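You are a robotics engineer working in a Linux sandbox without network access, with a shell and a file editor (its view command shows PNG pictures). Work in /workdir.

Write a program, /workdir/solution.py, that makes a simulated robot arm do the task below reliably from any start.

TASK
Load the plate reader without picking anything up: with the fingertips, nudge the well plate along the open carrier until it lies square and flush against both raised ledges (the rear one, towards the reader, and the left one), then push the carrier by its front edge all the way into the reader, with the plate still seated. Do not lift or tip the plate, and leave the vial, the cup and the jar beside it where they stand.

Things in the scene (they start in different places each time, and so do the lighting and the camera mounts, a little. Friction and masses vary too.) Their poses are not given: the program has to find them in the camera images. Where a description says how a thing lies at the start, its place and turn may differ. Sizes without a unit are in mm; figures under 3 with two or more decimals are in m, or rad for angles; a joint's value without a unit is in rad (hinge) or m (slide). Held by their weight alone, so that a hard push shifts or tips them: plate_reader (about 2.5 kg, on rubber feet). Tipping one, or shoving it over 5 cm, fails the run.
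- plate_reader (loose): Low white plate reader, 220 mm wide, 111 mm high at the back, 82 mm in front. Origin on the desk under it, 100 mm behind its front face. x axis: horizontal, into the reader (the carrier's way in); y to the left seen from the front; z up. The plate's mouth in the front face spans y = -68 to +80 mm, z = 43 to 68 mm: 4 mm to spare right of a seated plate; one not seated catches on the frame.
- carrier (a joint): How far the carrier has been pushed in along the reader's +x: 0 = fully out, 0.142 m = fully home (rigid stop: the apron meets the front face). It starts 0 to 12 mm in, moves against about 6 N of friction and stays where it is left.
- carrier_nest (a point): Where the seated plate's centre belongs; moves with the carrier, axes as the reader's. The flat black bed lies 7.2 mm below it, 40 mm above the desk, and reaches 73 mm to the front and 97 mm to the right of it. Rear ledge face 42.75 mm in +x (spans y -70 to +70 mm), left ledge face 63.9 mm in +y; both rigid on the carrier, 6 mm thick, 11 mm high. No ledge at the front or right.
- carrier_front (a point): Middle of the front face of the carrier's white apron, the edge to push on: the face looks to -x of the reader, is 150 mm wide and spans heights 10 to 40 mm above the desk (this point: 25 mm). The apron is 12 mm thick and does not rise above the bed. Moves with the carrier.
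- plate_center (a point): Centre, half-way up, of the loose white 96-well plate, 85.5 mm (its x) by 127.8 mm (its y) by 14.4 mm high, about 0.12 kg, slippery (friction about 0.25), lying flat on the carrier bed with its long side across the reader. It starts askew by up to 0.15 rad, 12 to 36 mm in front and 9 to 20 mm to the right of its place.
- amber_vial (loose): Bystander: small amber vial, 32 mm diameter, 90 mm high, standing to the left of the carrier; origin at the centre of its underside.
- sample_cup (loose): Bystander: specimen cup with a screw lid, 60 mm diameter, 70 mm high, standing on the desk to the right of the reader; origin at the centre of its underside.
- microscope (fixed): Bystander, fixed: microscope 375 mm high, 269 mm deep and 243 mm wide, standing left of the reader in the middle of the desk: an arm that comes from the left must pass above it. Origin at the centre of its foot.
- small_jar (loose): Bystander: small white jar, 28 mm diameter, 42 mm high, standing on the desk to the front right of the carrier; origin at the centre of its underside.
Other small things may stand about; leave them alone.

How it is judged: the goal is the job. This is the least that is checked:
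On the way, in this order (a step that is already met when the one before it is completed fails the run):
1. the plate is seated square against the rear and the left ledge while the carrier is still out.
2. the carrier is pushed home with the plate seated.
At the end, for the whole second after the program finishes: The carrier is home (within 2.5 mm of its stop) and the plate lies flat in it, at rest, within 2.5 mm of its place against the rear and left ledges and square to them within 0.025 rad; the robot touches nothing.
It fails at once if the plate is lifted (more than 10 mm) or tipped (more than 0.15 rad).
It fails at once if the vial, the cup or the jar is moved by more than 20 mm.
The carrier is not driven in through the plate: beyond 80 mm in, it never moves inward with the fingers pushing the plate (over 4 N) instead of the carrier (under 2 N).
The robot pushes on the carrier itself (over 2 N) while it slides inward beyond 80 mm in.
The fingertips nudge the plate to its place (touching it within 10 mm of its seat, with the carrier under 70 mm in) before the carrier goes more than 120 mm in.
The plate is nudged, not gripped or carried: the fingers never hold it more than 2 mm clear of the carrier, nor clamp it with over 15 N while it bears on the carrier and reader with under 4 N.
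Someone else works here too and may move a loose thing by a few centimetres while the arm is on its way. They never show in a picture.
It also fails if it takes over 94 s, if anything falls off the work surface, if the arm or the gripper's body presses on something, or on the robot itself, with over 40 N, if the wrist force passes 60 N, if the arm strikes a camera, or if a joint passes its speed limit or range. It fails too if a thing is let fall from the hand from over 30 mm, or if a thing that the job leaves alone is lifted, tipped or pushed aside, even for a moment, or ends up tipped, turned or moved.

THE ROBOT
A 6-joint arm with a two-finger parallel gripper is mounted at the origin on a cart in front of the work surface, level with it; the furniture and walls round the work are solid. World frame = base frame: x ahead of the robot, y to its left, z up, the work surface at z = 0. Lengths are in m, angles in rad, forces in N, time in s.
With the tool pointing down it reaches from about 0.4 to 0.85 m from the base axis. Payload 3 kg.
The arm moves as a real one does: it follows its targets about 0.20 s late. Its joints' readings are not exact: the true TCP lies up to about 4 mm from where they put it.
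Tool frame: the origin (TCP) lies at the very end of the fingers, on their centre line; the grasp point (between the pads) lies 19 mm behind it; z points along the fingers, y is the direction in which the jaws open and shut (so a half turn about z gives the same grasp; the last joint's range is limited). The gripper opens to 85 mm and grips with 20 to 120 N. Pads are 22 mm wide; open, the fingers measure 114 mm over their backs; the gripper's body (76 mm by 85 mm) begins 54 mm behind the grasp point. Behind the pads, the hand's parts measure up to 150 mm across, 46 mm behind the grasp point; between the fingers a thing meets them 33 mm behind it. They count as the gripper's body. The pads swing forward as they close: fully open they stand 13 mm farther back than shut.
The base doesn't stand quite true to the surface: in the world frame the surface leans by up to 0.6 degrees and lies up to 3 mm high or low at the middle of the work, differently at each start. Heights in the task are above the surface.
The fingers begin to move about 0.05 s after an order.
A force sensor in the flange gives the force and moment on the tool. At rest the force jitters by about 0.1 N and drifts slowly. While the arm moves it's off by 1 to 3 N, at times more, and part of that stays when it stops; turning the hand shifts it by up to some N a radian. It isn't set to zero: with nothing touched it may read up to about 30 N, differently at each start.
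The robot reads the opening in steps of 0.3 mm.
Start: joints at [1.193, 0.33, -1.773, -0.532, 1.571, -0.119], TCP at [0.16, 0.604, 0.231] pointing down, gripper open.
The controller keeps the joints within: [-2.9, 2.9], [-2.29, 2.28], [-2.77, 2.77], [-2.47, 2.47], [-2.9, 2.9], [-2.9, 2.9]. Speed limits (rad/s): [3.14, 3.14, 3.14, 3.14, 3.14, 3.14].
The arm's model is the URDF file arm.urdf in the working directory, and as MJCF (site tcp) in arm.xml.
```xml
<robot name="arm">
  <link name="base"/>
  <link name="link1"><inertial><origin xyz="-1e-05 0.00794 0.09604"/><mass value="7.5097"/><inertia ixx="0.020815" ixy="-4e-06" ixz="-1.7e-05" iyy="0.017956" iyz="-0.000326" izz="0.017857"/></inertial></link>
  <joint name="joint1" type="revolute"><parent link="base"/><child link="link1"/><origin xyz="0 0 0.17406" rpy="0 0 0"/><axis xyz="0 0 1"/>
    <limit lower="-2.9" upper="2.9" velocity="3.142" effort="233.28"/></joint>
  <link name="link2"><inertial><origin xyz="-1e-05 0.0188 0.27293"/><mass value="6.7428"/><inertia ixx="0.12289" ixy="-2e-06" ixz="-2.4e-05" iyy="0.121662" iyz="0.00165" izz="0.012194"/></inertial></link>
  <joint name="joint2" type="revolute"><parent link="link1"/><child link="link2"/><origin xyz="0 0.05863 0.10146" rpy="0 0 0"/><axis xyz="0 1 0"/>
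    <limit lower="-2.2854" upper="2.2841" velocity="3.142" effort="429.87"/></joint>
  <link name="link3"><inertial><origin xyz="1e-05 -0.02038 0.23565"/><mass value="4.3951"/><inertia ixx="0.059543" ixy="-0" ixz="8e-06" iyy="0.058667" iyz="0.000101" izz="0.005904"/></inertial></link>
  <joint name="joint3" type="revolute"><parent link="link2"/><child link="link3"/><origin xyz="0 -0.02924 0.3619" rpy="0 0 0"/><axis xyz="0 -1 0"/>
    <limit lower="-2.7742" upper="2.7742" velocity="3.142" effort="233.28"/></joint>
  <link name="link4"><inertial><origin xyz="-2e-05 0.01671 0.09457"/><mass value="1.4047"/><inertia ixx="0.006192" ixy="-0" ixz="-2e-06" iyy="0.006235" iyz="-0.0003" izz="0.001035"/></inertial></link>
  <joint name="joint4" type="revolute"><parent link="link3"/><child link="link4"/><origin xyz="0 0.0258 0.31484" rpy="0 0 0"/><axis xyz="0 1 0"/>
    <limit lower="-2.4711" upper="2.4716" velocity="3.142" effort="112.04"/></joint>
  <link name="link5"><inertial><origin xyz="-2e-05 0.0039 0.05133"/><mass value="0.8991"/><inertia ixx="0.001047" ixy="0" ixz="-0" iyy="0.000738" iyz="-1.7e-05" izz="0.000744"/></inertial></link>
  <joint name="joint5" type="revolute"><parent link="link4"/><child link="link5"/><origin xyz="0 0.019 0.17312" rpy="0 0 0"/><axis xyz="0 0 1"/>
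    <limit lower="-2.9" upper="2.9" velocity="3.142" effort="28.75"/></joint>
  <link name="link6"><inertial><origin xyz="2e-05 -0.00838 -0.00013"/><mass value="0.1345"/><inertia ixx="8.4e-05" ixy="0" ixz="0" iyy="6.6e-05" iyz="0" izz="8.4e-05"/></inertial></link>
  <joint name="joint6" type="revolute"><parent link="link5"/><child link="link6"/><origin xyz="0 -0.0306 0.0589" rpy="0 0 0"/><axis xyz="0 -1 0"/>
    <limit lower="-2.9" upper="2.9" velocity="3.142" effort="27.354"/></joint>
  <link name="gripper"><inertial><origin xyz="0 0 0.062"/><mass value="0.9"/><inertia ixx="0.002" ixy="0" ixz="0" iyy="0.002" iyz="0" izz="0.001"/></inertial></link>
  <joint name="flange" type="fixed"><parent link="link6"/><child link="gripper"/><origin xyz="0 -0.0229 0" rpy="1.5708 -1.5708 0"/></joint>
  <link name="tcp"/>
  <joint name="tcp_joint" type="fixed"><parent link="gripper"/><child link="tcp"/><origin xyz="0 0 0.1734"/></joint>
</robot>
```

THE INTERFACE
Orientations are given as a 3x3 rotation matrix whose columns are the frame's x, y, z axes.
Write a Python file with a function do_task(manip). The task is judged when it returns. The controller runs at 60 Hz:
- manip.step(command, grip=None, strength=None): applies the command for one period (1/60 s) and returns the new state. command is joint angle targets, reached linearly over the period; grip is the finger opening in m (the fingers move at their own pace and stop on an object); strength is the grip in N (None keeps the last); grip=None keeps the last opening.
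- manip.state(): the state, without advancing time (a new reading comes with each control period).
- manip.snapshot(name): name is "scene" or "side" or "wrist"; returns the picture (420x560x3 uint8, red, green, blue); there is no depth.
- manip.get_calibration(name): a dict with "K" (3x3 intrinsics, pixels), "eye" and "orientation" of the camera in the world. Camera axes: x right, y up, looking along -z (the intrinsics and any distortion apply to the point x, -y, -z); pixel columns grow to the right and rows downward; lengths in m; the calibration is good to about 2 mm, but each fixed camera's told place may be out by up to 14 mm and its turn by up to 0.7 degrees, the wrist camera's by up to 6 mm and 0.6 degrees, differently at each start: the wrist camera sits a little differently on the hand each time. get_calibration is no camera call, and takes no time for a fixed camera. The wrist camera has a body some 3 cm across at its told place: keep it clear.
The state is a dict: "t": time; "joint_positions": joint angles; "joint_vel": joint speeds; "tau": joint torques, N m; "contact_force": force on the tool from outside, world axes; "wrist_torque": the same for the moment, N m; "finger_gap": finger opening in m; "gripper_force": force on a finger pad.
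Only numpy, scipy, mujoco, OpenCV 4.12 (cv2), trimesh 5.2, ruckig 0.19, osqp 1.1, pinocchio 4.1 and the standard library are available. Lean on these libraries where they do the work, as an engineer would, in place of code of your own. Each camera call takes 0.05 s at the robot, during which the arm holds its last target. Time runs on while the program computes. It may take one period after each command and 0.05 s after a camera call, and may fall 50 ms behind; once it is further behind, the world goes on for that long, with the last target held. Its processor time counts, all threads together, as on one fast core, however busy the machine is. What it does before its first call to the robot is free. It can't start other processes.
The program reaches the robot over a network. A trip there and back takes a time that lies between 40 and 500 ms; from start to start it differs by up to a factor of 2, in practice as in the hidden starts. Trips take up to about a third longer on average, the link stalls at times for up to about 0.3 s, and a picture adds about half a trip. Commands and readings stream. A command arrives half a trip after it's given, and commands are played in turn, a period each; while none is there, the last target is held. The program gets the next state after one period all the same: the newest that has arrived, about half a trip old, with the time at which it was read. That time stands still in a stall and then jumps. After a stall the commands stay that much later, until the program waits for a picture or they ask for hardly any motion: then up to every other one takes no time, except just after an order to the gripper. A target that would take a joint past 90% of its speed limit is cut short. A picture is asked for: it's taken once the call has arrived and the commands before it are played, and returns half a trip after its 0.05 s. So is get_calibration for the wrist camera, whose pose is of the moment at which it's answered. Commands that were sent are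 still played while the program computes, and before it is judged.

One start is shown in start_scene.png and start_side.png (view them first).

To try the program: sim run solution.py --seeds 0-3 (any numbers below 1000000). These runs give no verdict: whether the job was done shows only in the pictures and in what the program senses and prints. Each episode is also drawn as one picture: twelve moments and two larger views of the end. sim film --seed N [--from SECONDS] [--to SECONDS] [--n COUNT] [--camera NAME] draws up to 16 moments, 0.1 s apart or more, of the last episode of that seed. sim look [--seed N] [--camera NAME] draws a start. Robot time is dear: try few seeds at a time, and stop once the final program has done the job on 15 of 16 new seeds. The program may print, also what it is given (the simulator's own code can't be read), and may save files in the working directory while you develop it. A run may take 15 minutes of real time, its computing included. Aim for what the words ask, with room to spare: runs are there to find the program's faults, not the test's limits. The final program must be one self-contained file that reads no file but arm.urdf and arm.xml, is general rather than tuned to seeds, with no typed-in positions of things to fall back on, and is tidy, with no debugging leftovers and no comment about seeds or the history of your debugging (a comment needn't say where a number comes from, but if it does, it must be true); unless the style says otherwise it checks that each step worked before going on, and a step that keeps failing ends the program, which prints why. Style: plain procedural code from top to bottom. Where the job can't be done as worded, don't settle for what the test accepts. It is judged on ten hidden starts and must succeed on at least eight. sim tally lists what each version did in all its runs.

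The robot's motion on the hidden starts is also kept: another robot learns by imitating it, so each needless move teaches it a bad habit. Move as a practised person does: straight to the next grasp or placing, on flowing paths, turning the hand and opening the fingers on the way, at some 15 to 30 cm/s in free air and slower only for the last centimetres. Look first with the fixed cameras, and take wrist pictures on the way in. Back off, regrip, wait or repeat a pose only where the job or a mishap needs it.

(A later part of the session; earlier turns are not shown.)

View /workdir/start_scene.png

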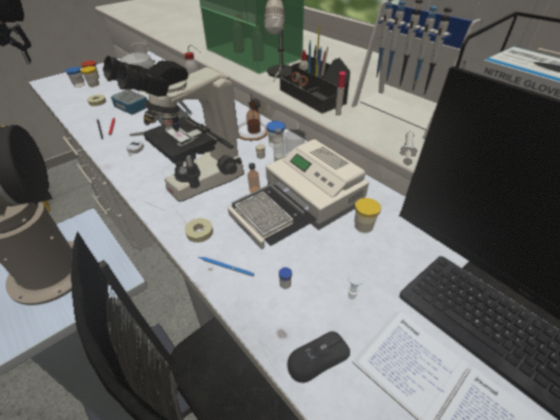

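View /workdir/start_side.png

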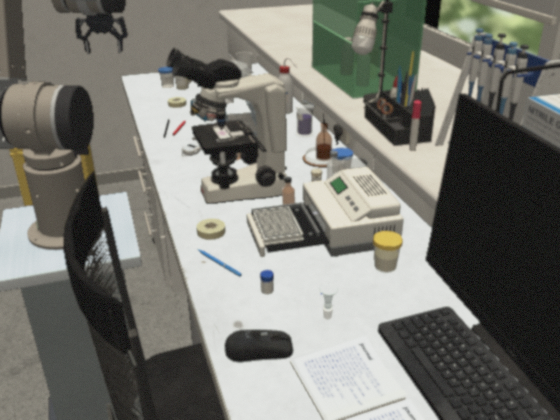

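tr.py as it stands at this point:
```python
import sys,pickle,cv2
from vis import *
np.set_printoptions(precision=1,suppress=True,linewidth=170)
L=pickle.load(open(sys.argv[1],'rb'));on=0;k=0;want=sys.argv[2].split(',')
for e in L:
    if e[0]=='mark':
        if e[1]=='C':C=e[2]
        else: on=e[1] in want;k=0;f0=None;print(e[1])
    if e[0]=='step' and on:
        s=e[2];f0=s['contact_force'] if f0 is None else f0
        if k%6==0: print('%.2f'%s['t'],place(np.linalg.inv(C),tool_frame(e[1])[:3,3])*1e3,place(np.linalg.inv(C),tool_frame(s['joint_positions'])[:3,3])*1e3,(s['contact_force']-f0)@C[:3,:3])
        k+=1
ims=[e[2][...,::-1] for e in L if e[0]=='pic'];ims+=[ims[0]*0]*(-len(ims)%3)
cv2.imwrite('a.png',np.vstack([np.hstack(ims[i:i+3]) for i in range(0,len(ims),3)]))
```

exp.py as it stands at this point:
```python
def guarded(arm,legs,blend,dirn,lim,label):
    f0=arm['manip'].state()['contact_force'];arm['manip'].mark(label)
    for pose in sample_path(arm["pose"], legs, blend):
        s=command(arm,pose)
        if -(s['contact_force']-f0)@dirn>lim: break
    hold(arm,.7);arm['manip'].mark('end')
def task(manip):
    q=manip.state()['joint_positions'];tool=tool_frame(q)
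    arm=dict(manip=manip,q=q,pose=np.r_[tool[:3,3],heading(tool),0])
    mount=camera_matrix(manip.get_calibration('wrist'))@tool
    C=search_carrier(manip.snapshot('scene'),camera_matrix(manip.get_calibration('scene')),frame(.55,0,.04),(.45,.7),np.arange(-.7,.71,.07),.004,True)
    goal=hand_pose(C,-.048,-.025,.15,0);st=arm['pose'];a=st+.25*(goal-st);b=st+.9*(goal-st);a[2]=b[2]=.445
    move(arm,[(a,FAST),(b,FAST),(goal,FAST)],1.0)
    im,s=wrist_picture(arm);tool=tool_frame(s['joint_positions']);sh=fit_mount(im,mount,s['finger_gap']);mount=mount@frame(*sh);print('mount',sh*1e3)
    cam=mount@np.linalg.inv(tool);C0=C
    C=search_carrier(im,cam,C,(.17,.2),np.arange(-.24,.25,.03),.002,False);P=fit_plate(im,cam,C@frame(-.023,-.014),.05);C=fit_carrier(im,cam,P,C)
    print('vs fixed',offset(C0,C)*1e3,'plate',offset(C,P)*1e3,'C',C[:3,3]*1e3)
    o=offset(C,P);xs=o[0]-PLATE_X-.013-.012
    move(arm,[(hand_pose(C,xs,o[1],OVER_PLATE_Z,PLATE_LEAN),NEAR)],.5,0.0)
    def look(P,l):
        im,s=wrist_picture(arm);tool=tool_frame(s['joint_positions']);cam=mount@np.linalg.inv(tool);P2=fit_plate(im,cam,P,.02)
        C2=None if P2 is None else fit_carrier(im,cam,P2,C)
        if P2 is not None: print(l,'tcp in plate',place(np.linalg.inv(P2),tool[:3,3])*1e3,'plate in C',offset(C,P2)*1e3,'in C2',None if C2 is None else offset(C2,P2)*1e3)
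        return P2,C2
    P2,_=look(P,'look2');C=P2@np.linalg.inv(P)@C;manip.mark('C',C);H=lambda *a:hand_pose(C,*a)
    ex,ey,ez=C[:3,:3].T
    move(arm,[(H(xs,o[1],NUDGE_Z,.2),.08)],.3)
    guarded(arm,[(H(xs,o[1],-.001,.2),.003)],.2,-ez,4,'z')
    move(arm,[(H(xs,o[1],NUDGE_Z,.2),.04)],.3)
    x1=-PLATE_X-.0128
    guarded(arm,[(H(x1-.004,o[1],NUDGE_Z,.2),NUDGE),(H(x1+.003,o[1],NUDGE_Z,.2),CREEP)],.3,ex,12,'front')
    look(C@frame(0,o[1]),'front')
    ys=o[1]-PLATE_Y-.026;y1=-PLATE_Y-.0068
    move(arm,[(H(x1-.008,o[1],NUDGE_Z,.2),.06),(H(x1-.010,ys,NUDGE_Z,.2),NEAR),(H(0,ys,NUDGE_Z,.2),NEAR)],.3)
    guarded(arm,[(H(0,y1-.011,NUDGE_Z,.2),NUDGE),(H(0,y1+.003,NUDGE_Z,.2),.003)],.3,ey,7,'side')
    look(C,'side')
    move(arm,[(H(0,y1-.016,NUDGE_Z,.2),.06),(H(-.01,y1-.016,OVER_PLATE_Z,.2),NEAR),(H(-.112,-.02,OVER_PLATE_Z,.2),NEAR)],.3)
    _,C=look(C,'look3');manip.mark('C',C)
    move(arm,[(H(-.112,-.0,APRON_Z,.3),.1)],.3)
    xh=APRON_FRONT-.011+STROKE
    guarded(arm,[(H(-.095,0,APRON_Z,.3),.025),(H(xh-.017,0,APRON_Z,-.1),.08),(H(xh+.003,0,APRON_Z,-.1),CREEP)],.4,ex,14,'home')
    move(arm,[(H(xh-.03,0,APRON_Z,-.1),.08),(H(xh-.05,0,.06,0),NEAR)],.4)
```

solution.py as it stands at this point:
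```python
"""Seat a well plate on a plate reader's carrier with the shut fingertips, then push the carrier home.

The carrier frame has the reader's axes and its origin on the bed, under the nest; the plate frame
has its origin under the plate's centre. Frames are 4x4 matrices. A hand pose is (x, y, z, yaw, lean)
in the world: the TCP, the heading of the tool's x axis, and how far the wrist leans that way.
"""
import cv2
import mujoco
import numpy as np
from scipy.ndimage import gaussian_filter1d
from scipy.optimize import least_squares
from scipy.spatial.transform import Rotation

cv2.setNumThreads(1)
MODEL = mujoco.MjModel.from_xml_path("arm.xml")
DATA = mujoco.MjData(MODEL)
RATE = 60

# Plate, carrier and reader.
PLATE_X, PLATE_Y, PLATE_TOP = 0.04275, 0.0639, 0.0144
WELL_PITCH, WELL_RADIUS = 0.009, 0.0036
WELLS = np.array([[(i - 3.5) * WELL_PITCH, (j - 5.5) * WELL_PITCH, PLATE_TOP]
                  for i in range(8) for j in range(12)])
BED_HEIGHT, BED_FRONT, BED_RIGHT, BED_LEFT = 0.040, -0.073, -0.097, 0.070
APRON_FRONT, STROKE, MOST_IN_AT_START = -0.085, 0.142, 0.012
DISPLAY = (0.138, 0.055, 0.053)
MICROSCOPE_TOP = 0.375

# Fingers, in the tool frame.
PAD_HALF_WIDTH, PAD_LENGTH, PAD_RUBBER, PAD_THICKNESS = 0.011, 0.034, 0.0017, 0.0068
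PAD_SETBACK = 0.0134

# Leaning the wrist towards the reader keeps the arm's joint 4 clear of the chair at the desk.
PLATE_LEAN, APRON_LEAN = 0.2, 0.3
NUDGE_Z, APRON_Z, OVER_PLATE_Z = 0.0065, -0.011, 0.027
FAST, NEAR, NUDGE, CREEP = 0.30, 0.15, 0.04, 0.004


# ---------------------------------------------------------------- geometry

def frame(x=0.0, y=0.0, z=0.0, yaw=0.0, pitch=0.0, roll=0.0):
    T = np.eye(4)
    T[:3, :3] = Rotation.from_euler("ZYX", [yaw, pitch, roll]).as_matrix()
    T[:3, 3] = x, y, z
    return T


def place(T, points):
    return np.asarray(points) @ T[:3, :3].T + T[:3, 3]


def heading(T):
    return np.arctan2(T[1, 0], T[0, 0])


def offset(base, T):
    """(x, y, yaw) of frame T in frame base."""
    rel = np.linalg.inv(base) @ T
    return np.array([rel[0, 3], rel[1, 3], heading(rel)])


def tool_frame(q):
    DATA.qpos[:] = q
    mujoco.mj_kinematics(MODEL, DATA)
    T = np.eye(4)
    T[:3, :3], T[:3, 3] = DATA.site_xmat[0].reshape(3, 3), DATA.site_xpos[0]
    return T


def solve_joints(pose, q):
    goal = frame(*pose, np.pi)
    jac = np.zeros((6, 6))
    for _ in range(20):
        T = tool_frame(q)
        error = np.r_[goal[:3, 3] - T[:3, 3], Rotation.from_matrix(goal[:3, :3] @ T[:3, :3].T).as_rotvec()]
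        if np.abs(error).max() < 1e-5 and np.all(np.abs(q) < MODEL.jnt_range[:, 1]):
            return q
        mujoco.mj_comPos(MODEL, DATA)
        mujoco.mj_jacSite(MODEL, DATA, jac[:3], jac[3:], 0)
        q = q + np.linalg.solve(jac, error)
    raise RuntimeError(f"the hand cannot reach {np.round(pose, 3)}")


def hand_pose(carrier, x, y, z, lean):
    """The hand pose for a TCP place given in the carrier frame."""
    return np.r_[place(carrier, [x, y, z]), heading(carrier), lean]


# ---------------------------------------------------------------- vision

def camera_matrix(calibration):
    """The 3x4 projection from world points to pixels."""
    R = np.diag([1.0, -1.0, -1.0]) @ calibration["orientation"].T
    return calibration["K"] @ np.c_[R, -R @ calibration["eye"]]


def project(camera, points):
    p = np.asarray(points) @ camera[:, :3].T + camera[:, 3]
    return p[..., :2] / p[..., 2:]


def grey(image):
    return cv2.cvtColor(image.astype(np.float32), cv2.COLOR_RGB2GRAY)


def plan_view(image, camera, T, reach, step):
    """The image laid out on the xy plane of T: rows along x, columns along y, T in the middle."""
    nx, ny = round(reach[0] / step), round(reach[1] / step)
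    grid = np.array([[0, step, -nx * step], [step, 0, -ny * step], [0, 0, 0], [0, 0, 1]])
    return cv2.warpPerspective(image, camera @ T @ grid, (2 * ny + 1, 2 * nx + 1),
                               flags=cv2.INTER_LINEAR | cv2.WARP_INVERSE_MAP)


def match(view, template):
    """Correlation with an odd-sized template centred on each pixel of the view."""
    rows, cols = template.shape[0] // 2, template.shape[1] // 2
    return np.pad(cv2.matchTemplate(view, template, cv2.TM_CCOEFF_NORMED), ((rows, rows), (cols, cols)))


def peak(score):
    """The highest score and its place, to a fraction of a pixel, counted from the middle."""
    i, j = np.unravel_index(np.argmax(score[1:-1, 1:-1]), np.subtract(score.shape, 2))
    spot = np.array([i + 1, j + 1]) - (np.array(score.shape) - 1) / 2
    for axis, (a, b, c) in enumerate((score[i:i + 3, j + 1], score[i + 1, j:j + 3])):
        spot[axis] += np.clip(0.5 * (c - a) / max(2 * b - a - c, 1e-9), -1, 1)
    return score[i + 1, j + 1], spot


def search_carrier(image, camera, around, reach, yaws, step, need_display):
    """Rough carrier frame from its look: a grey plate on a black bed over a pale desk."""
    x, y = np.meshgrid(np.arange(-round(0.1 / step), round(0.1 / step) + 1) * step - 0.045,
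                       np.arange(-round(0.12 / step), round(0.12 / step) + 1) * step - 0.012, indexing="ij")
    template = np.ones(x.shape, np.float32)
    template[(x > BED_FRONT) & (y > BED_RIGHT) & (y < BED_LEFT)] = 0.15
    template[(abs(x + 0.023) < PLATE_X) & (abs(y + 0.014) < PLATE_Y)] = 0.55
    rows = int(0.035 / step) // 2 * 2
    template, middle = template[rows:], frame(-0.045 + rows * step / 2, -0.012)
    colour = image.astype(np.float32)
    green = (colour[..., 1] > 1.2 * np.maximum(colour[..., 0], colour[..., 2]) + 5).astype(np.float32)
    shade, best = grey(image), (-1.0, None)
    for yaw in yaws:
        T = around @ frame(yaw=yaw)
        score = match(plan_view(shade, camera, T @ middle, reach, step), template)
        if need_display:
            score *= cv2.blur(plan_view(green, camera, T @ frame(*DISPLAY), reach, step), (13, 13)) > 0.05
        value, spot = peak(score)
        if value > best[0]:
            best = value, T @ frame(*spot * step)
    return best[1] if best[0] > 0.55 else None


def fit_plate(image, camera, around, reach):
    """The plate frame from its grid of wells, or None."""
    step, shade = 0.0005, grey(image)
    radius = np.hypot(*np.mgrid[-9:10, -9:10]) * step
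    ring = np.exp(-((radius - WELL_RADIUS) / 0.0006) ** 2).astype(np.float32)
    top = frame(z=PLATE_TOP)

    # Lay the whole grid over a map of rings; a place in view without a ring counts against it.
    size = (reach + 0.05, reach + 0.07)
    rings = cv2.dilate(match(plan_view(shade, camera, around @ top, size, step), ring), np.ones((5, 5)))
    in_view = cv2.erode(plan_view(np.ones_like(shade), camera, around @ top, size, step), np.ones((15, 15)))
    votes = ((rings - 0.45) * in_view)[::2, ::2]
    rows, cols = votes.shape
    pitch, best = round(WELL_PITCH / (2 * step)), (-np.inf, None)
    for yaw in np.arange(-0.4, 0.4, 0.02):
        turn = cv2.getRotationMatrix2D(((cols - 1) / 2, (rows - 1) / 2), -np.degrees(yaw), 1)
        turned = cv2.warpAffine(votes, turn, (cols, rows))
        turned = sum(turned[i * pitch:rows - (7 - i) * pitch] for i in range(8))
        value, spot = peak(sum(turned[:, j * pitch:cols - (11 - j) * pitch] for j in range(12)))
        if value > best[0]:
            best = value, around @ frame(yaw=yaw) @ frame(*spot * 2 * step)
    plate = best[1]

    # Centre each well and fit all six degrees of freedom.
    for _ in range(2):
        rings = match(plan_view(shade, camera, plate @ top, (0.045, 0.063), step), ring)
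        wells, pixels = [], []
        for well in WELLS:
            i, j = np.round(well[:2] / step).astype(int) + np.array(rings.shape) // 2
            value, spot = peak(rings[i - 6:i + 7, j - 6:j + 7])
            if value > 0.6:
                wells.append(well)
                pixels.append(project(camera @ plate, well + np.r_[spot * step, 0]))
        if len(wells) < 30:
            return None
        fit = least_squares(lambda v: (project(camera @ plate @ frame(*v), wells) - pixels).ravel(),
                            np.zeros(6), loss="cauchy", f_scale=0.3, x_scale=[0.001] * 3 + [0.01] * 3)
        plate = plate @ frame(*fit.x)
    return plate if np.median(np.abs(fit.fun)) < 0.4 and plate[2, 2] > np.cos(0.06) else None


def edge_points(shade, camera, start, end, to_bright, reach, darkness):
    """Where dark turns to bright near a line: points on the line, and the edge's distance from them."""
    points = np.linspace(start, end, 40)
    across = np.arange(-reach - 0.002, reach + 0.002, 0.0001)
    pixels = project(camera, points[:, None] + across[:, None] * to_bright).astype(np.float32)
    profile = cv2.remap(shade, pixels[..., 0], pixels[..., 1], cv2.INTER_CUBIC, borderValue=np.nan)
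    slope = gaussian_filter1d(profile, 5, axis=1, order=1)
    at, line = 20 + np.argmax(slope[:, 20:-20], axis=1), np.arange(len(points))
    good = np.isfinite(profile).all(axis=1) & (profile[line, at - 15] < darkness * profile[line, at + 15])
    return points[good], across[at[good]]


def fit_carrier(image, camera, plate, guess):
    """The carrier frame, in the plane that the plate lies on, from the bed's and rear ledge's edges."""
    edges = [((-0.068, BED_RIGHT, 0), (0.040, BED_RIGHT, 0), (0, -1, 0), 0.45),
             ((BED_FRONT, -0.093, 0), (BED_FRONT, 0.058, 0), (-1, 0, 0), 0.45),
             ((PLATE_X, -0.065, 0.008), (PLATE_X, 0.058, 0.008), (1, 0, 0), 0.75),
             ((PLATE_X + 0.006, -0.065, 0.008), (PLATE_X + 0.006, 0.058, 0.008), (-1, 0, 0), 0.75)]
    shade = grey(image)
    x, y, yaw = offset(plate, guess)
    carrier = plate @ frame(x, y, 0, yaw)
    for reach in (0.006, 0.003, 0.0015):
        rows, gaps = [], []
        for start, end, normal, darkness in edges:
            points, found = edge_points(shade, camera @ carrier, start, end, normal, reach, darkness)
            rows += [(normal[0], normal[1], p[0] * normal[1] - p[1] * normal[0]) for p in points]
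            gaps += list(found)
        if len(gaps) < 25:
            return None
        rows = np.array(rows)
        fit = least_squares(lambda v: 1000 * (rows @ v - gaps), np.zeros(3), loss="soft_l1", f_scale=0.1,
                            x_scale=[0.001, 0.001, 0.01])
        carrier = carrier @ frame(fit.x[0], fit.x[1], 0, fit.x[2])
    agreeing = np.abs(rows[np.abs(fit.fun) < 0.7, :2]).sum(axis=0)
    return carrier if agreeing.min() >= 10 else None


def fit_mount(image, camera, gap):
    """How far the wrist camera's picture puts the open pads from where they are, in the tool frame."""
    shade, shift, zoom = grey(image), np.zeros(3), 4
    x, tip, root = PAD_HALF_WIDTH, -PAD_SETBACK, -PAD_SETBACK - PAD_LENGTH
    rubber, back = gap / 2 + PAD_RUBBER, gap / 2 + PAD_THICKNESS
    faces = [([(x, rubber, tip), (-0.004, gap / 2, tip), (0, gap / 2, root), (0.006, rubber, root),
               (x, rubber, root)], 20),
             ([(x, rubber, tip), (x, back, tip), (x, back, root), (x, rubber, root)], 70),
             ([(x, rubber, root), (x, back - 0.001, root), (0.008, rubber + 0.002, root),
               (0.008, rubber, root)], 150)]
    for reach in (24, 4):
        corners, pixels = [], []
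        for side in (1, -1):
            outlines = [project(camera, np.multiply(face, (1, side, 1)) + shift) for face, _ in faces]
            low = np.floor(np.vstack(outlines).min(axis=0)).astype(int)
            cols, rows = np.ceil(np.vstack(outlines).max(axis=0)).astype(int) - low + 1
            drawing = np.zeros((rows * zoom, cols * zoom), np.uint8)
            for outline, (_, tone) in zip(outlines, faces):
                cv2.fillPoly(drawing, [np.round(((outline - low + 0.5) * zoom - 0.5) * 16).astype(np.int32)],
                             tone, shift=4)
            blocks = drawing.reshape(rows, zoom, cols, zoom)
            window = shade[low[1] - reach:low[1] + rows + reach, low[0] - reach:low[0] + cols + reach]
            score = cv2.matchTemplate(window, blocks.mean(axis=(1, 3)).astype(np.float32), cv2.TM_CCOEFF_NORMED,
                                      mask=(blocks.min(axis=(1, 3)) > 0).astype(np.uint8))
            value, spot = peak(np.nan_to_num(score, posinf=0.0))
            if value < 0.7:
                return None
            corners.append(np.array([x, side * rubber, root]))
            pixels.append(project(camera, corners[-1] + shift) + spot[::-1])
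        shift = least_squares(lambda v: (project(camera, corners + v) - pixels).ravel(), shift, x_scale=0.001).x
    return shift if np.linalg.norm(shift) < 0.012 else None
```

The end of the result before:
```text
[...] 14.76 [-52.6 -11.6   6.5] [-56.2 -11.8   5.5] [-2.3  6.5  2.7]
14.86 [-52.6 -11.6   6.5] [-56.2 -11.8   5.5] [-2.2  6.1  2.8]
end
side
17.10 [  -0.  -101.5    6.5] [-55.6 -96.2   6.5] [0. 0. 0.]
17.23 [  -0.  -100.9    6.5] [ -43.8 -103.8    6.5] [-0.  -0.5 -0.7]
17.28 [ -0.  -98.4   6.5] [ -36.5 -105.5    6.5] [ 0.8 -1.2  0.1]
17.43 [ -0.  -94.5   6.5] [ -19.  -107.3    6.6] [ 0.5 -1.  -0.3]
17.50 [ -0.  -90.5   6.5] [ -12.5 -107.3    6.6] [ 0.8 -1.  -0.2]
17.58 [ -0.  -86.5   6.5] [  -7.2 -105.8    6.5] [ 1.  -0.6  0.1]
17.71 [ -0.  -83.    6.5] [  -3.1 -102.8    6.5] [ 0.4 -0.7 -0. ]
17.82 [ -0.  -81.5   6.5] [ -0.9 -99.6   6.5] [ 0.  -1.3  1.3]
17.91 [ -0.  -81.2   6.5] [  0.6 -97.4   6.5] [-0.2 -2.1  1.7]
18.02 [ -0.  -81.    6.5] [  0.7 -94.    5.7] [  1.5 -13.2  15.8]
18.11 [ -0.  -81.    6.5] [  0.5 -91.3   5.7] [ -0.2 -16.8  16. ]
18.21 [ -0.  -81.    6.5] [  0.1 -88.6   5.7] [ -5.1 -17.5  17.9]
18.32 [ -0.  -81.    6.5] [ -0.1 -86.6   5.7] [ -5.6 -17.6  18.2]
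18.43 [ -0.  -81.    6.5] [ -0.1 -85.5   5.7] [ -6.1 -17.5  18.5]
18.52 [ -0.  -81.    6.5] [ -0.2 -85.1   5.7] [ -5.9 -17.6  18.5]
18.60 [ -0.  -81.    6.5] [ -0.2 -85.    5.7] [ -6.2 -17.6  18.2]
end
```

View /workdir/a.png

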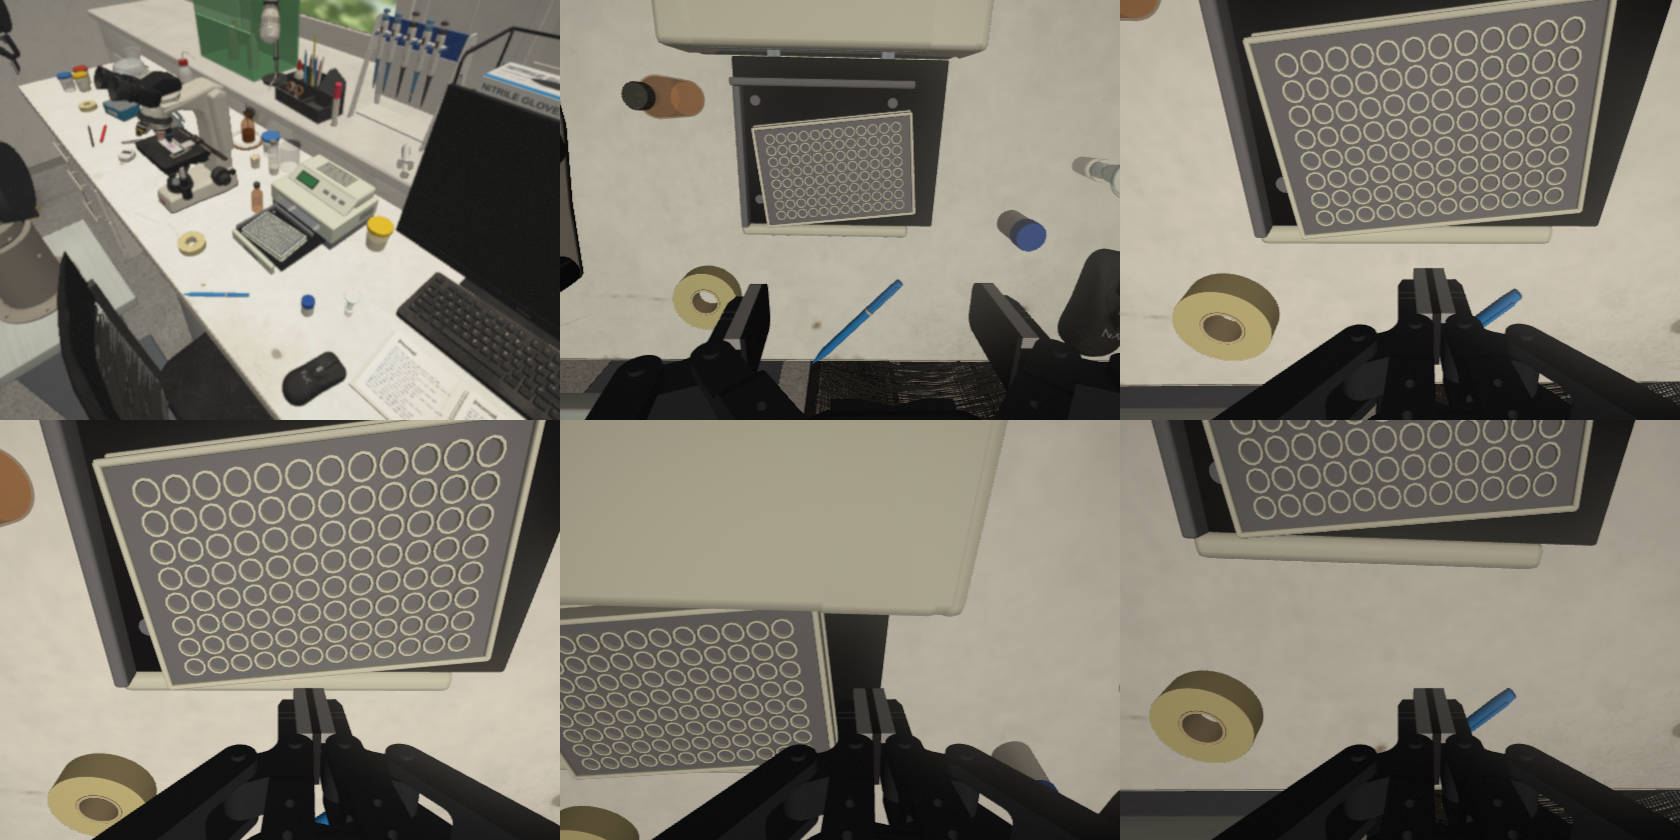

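```bash
cd /workdir; sed -i 's/^PAD_SETBACK = 0.0134/PAD_SETBACK = 0.0164/; s/OVER_PLATE_Z = 0.0065/OVER_PLATE_Z = 0.0075/' vis.py
python - <<'E'
s=open('exp.py').read()
s=s.replace("""    guarded(arm,[(H(xs,o[1],-.001,.2),.003)],.2,-ez,4,'z')
    move(arm,[(H(xs,o[1],NUDGE_Z,.2),.04)],.3)
""","").replace("H(x1+.003,","H(x1+.005,").replace("(H(0,ys,NUDGE_Z,.2),NEAR)],.3)","(H(0,ys,NUDGE_Z,.2),NEAR)],.3);hold(arm,.5)")
s=s.replace("_,C=look(C,'look3')","_,C2=look(C,'look3');C=C if C2 is None else C2").replace("H(-.112,-.02,OVER","H(-.1,-.02,OVER").replace("H(xh+.003","H(xh+.008").replace("y1-.011","y1-.013").replace("y1-.016","y1-.02")
open('exp.py','w').write(s)
E
cat vis.py mot.py exp.py wrap.py > dev.py; sim run dev.py --seeds 1-2 | tee o.txt; python tr.py $(grep -o 'data/run.*pkl' o.txt | head -1) front,side,home
```

View /workdir/a.png

```text
seed 1: ran (34.01 s, 0.36 s of it while the program computed)
  peaks (forces smoothed over 0.04 s; joint_speed as a share of its limit): {'wrist_N': 12.56, 'joint_speed': 0.32}
  printed:
    mount [-2.69 -3.58 -0.88]
    vs fixed [ -1.2    1.28 -16.63] plate [-22.83 -11.55 113.37] C [ 481.22 -238.88   40.81]
    look2 tcp in plate [-67.36   7.67  26.88] plate in C [-22.75 -11.59 113.78] in C2 [-23.17 -11.73 114.51]
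    front tcp in plate [-55.48   4.68   6.12] plate in C [  4.49 -16.39  -1.32] in C2 [ -0.04 -16.41  -0.93]
    side tcp in plate [ -4.01 -75.71   6.18] plate in C [ 3.94 -0.11 -2.26] in C2 [ 6.59 -0.5  -0.28]
    look3 tcp in plate [-100.89  -20.74   25.9 ] plate in C [ 1.56  0.48 -1.8 ] in C2 [-1.34 -0.92  1.41]
    data/run_1799217822251.pkl
seed 2: ran (33.32 s, 0.34 s of it while the program computed)
  peaks (forces smoothed over 0.04 s; joint_speed as a share of its limit): {'wrist_N': 12.61, 'joint_speed': 0.32}
  printed:
    mount [-5.01  1.27  0.68]
    vs fixed [11.81 -7.36 14.68] plate [-22.71 -18.45  32.04] C [ 479.67 -217.81   39.08]
    look2 tcp in plate [-67.76   0.48  25.75] plate in C [-22.71 -16.74  36.81] in C2 None
    front tcp in plate [-55.6    1.5    6.33] plate in C [  4.68 -20.06  -2.12] in C2 [  1.36 -19.46  11.52]
    side tcp in plate [ -4.69 -75.61   6.71] plate in C [ 4.68  0.36 -2.44] in C2 [ 7.05 -0.58  9.73]
    look3 tcp in plate [-101.87  -24.2    26.4 ] plate in C [ 2.23  2.97 -1.45] in C2 [-1.2  -0.59  4.  ]
    data/run_1799217824927.pkl
seed 1 drawn, picture: /workdir/pics/film_13_1.png
seed 2 drawn, picture: /workdir/pics/film_13_2.png
2 run
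front
9.24 [-90.6 -11.6   7.5] [-90.8 -11.5  26.6] [0. 0. 0.]
9.37 [-90.1 -11.6   7.5] [-90.6 -11.6  25.1] [ 0.2 -0.5  0.3]
9.45 [-87.5 -11.6   7.5] [-90.5 -11.6  21.8] [ 0.1 -0.3  0.1]
9.56 [-83.6 -11.6   7.5] [-90.6 -11.5  15.8] [0.6 0.1 0.1]
9.66 [-79.6 -11.6   7.5] [-90.6 -11.4  11.4] [ 0.  -0.6 -0.1]
9.75 [-75.6 -11.6   7.5] [-90.5 -11.5   9.2] [ 0.1 -0.1  0.3]
9.83 [-71.6 -11.6   7.5] [-90.6 -11.4   7.9] [-0.  -0.7  0.1]
9.93 [-67.6 -11.6   7.5] [-90.7  -9.8   6.2] [-0.8  0.4 -1. ]
10.03 [-63.6 -11.6   7.5] [-86.6 -10.7   7. ] [ 0.1 -0.3 -0.6]
10.11 [-60.4 -11.6   7.5] [-83.  -11.5   7.6] [-0.3 -0.2  0.1]
10.27 [-59.2 -11.6   7.5] [-76.9 -11.9   7.5] [-0.4 -0.5 -0.5]
10.37 [-58.8 -11.6   7.5] [-73.  -12.1   7.6] [-0.4 -0.4 -0.5]
10.46 [-58.4 -11.6   7.5] [-69.4 -12.3   7.6] [-0.4 -0.1 -0.3]
10.53 [-58.  -11.6   7.5] [-66.5 -12.    7.6] [-0.7 -0.3 -0.6]
10.57 [-57.6 -11.6   7.5] [-65.  -11.9   7.6] [-0.6 -0.1 -1. ]
10.75 [-57.2 -11.6   7.5] [-60.5 -11.7   7.5] [-0.6  0.  -0.3]
10.83 [-56.8 -11.6   7.5] [-59.6 -11.6   7.5] [-0.6 -0.1 -0.4]
10.96 [-56.4 -11.6   7.5] [-58.7 -11.6   7.5] [-0.4  0.4 -0.1]
11.03 [-56.  -11.6   7.5] [-58.3 -11.6   7.5] [-0.6  0.3 -0.1]
11.14 [-55.6 -11.6   7.5] [-57.9 -11.6   7.5] [-0.5  0.2 -0.5]
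11.24 [-55.2 -11.6   7.5] [-57.5 -11.6   7.5] [-0.9  0.2 -0.6]
11.37 [-54.8 -11.6   7.5] [-57.  -11.6   7.5] [-0.5 -0.  -0.3]
11.42 [-54.4 -11.6   7.5] [-56.8 -11.6   7.5] [-0.7 -0.1 -0.4]
11.55 [-54.  -11.6   7.5] [-56.3 -11.6   7.5] [-0.5  0.  -0.2]
11.63 [-53.6 -11.6   7.5] [-56.  -11.5   7.5] [-0.8 -0.  -0.3]
11.73 [-53.2 -11.6   7.5] [-55.6 -11.5   7.5] [-0.8 -0.2 -0.8]
11.83 [-52.8 -11.6   7.5] [-55.3 -11.5   7.4] [-3.3 -0.1  0.5]
11.94 [-52.4 -11.6   7.5] [-55.1 -11.6   7.3] [-6.2  0.4  2.5]
12.05 [-52.  -11.6   7.5] [-54.7 -11.6   7.3] [-6.2  0.6  2.6]
12.16 [-51.6 -11.6   7.5] [-54.3 -11.6   7.3] [-5.9  1.   2.8]
12.25 [-51.2 -11.6   7.5] [-53.9 -11.6   7.3] [-6.   1.2  2.8]
12.35 [-50.8 -11.6   7.5] [-53.5 -11.6   7.3] [-6.   0.8  2.9]
12.45 [-50.6 -11.6   7.5] [-53.1 -11.6   7.3] [-6.2  1.   3.3]
12.56 [-50.6 -11.6   7.5] [-52.7 -11.6   7.3] [-6.1  1.3  3.2]
12.67 [-50.6 -11.6   7.5] [-52.3 -11.6   7.3] [-6.5  1.7  3.6]
12.72 [-50.6 -11.6   7.5] [-52.  -11.6   7.3] [-6.5  1.6  3.4]
12.82 [-50.6 -11.6   7.5] [-51.7 -11.6   7.3] [-6.6  2.1  3.4]
12.93 [-50.6 -11.6   7.5] [-51.3 -11.6   7.3] [-6.4  2.   3.2]
13.07 [-50.6 -11.6   7.5] [-51.1 -11.6   7.3] [-6.2  1.6  3.4]
13.16 [-50.6 -11.6   7.5] [-51.  -11.6   7.3] [-6.5  1.6  3.2]
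13.27 [-50.6 -11.6   7.5] [-51.  -11.6   7.3] [-6.3  2.   3.1]
end
side
16.09 [  -0.  -101.5    7.5] [  -5.9 -105.3    7.7] [0. 0. 0.]
16.20 [  -0.  -100.9    7.5] [  -2.7 -103.7    7.6] [-0.4  0.7  0.2]
16.30 [ -0.  -98.4   7.5] [  -1.3 -102.7    7.6] [0.  1.  0.1]
16.40 [ -0.  -94.5   7.5] [  -0.6 -102.1    7.6] [0.2 0.3 0.1]
16.50 [ -0.  -90.5   7.5] [  -0.3 -101.8    7.5] [-0.   0.4  0.2]
16.57 [ -0.  -86.6   7.5] [  -0.2 -101.6    7.5] [0.3 0.5 0.2]
16.68 [ -0.  -84.    7.5] [   0.  -101.3    7.5] [-0.4  0.3  0.2]
16.79 [ -0.  -83.3   7.5] [   0.9 -100.1    7.5] [-0.2  0.3  0.3]
16.89 [ -0.  -83.    7.5] [  1.2 -97.5   6.7] [0.9 0.1 0.6]
16.98 [ -0.  -82.7   7.5] [ -0.5 -92.9   4.3] [ 0.2 -0.1  0.8]
17.08 [ -0.  -82.4   7.5] [ -0.6 -89.4   5. ] [ 0.4 -0.3 -0.1]
17.21 [ -0.  -82.1   7.5] [ -0.2 -85.7   6.2] [ 0.1  0.9 -0.2]
17.27 [ -0.  -81.8   7.5] [ -0.2 -84.8   6.6] [ 0.4 -0.1 -0. ]
17.37 [ -0.  -81.5   7.5] [ -0.1 -83.7   7. ] [ 0.9 -0.2 -0.5]
17.50 [ -0.  -81.2   7.5] [ -0.1 -82.9   7.3] [ 0.7  0.  -0.2]
17.57 [ -0.  -80.9   7.5] [ -0.  -82.6   7.3] [ 0.4 -0.   0.1]
17.69 [ -0.  -80.6   7.5] [ -0.  -82.2   7.4] [ 0.6  0.4 -0.3]
17.81 [ -0.  -80.3   7.5] [ -0.  -81.8   7.5] [0.4 0.2 0.3]
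17.89 [ -0.  -80.    7.5] [ -0.  -81.6   7.5] [0.4 0.3 0.4]
18.01 [ -0.  -79.7   7.5] [ -0.  -81.2   7.5] [0.3 0.3 0.1]
18.11 [ -0.  -79.4   7.5] [ -0.  -80.9   7.5] [0.5 0.3 0.2]
18.19 [ -0.  -79.1   7.5] [ -0.  -80.6   7.5] [ 0.4 -0.1  0.4]
18.30 [ -0.  -78.8   7.5] [ -0.  -80.3   7.5] [ 0.5 -0.   0.2]
18.41 [ -0.  -78.5   7.5] [ -0.  -80.    7.5] [ 0.4 -0.4  0.4]
18.50 [ -0.  -78.2   7.5] [ -0.  -79.7   7.5] [ 0.  -0.2  0.5]
18.60 [ -0.  -77.9   7.5] [ -0.  -79.4   7.5] [ 0.  -0.1  0.2]
18.67 [ -0.  -77.6   7.5] [ -0.  -79.2   7.5] [ 0.4 -0.4  0.1]
18.73 [ -0.  -77.3   7.5] [ -0.  -79.    7.5] [ 0.3 -0.3  0.1]
18.81 [ -0.  -77.    7.5] [ -0.  -78.8   7.5] [ 0.6 -0.3 -0. ]
18.95 [ -0.  -76.7   7.5] [  0.  -78.4   7.5] [ 0.8 -0.4 -0.1]
19.01 [ -0.  -76.4   7.5] [ -0.  -78.2   7.5] [ 0.4 -0.7  0.3]
19.18 [ -0.  -76.1   7.5] [  0.  -77.7   7.5] [ 0.3 -0.7  0.4]
19.29 [ -0.  -75.8   7.5] [ -0.  -77.5   7.5] [ 0.5 -1.5 -0.1]
19.39 [ -0.  -75.5   7.5] [ -0.  -77.3   7.6] [ 0.3 -2.7 -0. ]
19.50 [ -0.  -75.2   7.5] [ -0.1 -77.    7.6] [-0.6 -4.1  0.4]
19.61 [ -0.  -74.9   7.5] [ -0.1 -76.8   7.6] [-1.  -5.9  0.2]
19.70 [ -0.  -74.8   7.5] [ -0.1 -76.7   7.7] [-1.3 -7.1  0.3]
19.80 [ -0.  -74.8   7.5] [ -0.2 -76.5   7.7] [-1.4 -8.1  0.4]
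19.91 [ -0.  -74.8   7.5] [ -0.2 -76.4   7.8] [-1.9 -9.7 -0.2]
19.97 [ -0.  -74.8   7.5] [ -0.2 -76.3   7.9] [-1.6 -8.8  0.6]
20.07 [ -0.  -74.8   7.5] [ -0.2 -76.    7.9] [-2.3 -8.9  0.9]
20.15 [ -0.  -74.8   7.5] [ -0.2 -75.9   7.9] [-2.1 -9.   0.5]
20.28 [ -0.  -74.8   7.5] [ -0.2 -75.8   7.9] [-2.2 -8.9  0.7]
end
home
23.99 [-112.   -0.  -11.] [-105.7  -19.1   18.5] [0. 0. 0.]
24.09 [-111.8    0.   -11. ] [-107.3  -14.    10.4] [-0.5 -0.8 -0.1]
24.19 [-110.9    0.   -11. ] [-109.1   -8.5    2.1] [ 0.1 -1.1  0.4]
24.28 [-108.8    0.   -11. ] [-110.6   -4.5   -4. ] [ 0.4 -1.2 -0.3]
24.36 [-106.4    0.   -11. ] [-111.8   -2.    -7.5] [ 0.1 -1.3 -0.7]
24.40 [-103.9    0.   -11. ] [-112.4   -1.    -8.9] [ 0.3 -0.8 -0.8]
24.56 [-101.4    0.   -11. ] [-113.1    0.8  -11.3] [ 0.1 -0.9 -0.3]
24.69 [-98.9   0.  -11. ] [-111.1    0.4  -11.2] [ 0.  -0.6 -0.3]
24.80 [-95.8   0.  -11. ] [-108.9    0.2  -11.1] [-0.2 -0.6 -0.5]
24.89 [-90.9   0.  -11. ] [-106.9   -0.   -11.1] [-0.1 -1.1 -0.2]
24.99 [-83.9   0.  -11. ] [-104.5   -0.2  -11. ] [ 0.2 -0.7 -0.8]
25.09 [-76.3   0.  -11. ] [-102.4   -0.4  -11. ] [ 0.5 -0.9 -0. ]
25.15 [-68.7   0.  -11. ] [-101.2   -0.5  -10.9] [ 0.  -0.7 -0. ]
25.29 [-61.1   0.  -11. ] [-97.7  -0.8 -11. ] [-6.2 -0.8  2.3]
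25.39 [-53.5   0.  -11. ] [-95.   -0.4 -12. ] [-8.1 -5.4  7.2]
25.46 [-45.9   0.  -11. ] [-91.4  -0.5 -12.1] [-7.5 -4.6  8.3]
25.55 [-38.3   0.  -11. ] [-85.2  -0.5 -12.1] [-7.2 -4.4  7.9]
25.69 [-30.7   0.  -11. ] [-75.   -0.5 -12.3] [-7.1 -3.6  7.2]
25.79 [-23.1   0.  -11. ] [-67.6  -0.5 -12.4] [-8.2 -4.3  5.3]
25.88 [-15.4   0.  -11. ] [-60.8  -0.5 -12.6] [-8.  -4.2  4.1]
25.99 [ -7.8   0.  -11. ] [-52.6  -0.5 -12.8] [-8.5 -5.1  3.2]
26.07 [ -0.2   0.  -11. ] [-47.   -0.5 -12.9] [-7.6 -5.1  1.9]
26.13 [  7.4   0.  -11. ] [-42.   -0.4 -13.1] [-9.1 -5.1  0.4]
26.30 [ 15.   0. -11.] [-29.5  -0.4 -13.4] [-8.3 -5.6 -1.6]
26.40 [ 22.3   0.  -11. ] [-21.9  -0.4 -13.6] [-8.9 -5.5 -3.4]
26.49 [ 27.4   0.  -11. ] [-15.   -0.4 -13.8] [-9.  -5.2 -5. ]
26.56 [ 29.4   0.  -11. ] [-10.   -0.4 -13.9] [-9.6 -5.4 -5.6]
26.60 [ 29.9   0.  -11. ] [ -6.9  -0.4 -14. ] [-9.1 -4.5 -5.9]
26.80 [ 30.3   0.  -11. ] [  8.3  -0.3 -14.4] [-9.7 -4.9 -6.7]
26.80 [ 30.7   0.  -11. ] [  8.3  -0.3 -14.4] [-9.7 -4.9 -6.7]
27.00 [ 31.1   0.  -11. ] [ 20.   -0.2 -14.6] [-8.6 -4.  -7.8]
27.07 [ 31.5   0.  -11. ] [ 22.4  -0.1 -14.6] [-8.6 -3.9 -7.5]
27.17 [ 31.9   0.  -11. ] [ 24.6  -0.1 -14.6] [-8.5 -4.1 -7.7]
27.29 [ 32.3   0.  -11. ] [ 25.9  -0.  -14.6] [-8.4 -3.5 -8.2]
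27.39 [ 32.7   0.  -11. ] [ 26.6  -0.  -14.5] [-8.7 -3.3 -8. ]
27.48 [ 33.1   0.  -11. ] [ 27.1  -0.  -14.5] [-8.7 -3.  -7.7]
27.55 [ 33.5   0.  -11. ] [ 27.5   0.  -14.4] [-8.6 -3.  -8.2]
27.65 [ 33.9   0.  -11. ] [ 28.1   0.1 -14.2] [-8.7 -2.3 -8.7]
27.77 [ 34.3   0.  -11. ] [ 28.8   0.1 -14. ] [-8.8 -1.5 -8. ]
27.89 [ 34.7   0.  -11. ] [ 29.5   0.1 -13.8] [-8.5 -0.7 -8.3]
27.99 [ 35.1   0.  -11. ] [ 30.1   0.1 -13.5] [-8.4 -0.3 -8.3]
28.08 [ 35.5   0.  -11. ] [ 30.6   0.1 -13.4] [-8.2 -0.2 -8.4]
28.19 [ 35.9   0.  -11. ] [ 31.2   0.  -13.1] [-8.2  0.2 -8.5]
28.30 [ 36.3   0.  -11. ] [ 31.9  -0.  -12.9] [-8.   0.2 -8.7]
28.35 [ 36.7   0.  -11. ] [ 32.1  -0.1 -12.8] [-8.1  0.1 -8.2]
28.45 [ 37.1   0.  -11. ] [ 32.7  -0.1 -12.5] [-8.4  0.1 -8.3]
28.57 [ 37.5   0.  -11. ] [ 33.4  -0.2 -12.3] [-8.4  0.2 -8.1]
28.70 [ 37.9   0.  -11. ] [ 34.   -0.3 -12.2] [-8.4  0.  -6.8]
28.78 [ 38.3   0.  -11. ] [ 34.3  -0.3 -12.2] [-8.1  0.2 -6.9]
28.88 [ 38.7   0.  -11. ] [ 34.7  -0.3 -12.2] [-8.5  0.2 -6.9]
28.98 [ 39.1   0.  -11. ] [ 35.1  -0.3 -12.2] [-8.3  0.4 -6.7]
29.02 [ 39.5   0.  -11. ] [ 35.3  -0.3 -12.2] [-8.2  0.4 -6.9]
29.12 [ 39.9   0.  -11. ] [ 35.7  -0.3 -12.2] [-8.1  0.7 -7. ]
29.30 [ 40.3   0.  -11. ] [ 36.4  -0.3 -12.2] [-8.5  0.4 -6.9]
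29.38 [ 40.7   0.  -11. ] [ 36.7  -0.3 -12.2] [-8.6  0.7 -6.6]
29.48 [ 41.1   0.  -11. ] [ 37.1  -0.3 -12.2] [-8.8  0.4 -6.8]
29.60 [ 41.5   0.  -11. ] [ 37.6  -0.2 -12.2] [-8.3  0.2 -6.3]
29.69 [ 41.9   0.  -11. ] [ 38.   -0.2 -12.2] [-8.4  0.3 -6.8]
29.77 [ 42.3   0.  -11. ] [ 38.3  -0.2 -12.2] [-9.1  0.1 -6.6]
29.89 [ 42.7   0.  -11. ] [ 38.8  -0.2 -12.2] [-8.4 -0.2 -6.4]
30.00 [ 43.1   0.  -11. ] [ 39.3  -0.2 -12.2] [-8.4  0.1 -6.9]
30.10 [ 43.5   0.  -11. ] [ 39.7  -0.2 -12.2] [-9.  -0.1 -6.4]
30.19 [ 43.9   0.  -11. ] [ 40.   -0.2 -12.2] [-8.9 -0.2 -6.6]
30.26 [ 44.3   0.  -11. ] [ 40.3  -0.2 -12.2] [-8.9 -0.  -6.7]
30.38 [ 44.7   0.  -11. ] [ 40.6  -0.2 -12.3] [-13.6   0.5  -3.8]
30.48 [ 44.7   0.  -11. ] [ 40.9  -0.3 -12.3] [-14.1   1.   -2.8]
30.56 [ 44.7   0.  -11. ] [ 41.2  -0.3 -12.3] [-14.4   0.5  -3.2]
30.67 [ 44.7   0.  -11. ] [ 41.6  -0.4 -12.3] [-14.3   0.3  -3.5]
30.80 [ 44.7   0.  -11. ] [ 42.2  -0.4 -12.3] [-14.3  -0.1  -3.3]
30.88 [ 44.7   0.  -11. ] [ 42.5  -0.4 -12.3] [-14.1  -0.3  -3.1]
30.99 [ 44.7   0.  -11. ] [ 42.8  -0.4 -12.3] [-14.   -0.8  -3.6]
31.09 [ 44.7   0.  -11. ] [ 43.   -0.4 -12.3] [-14.1  -0.4  -3.4]
end
```

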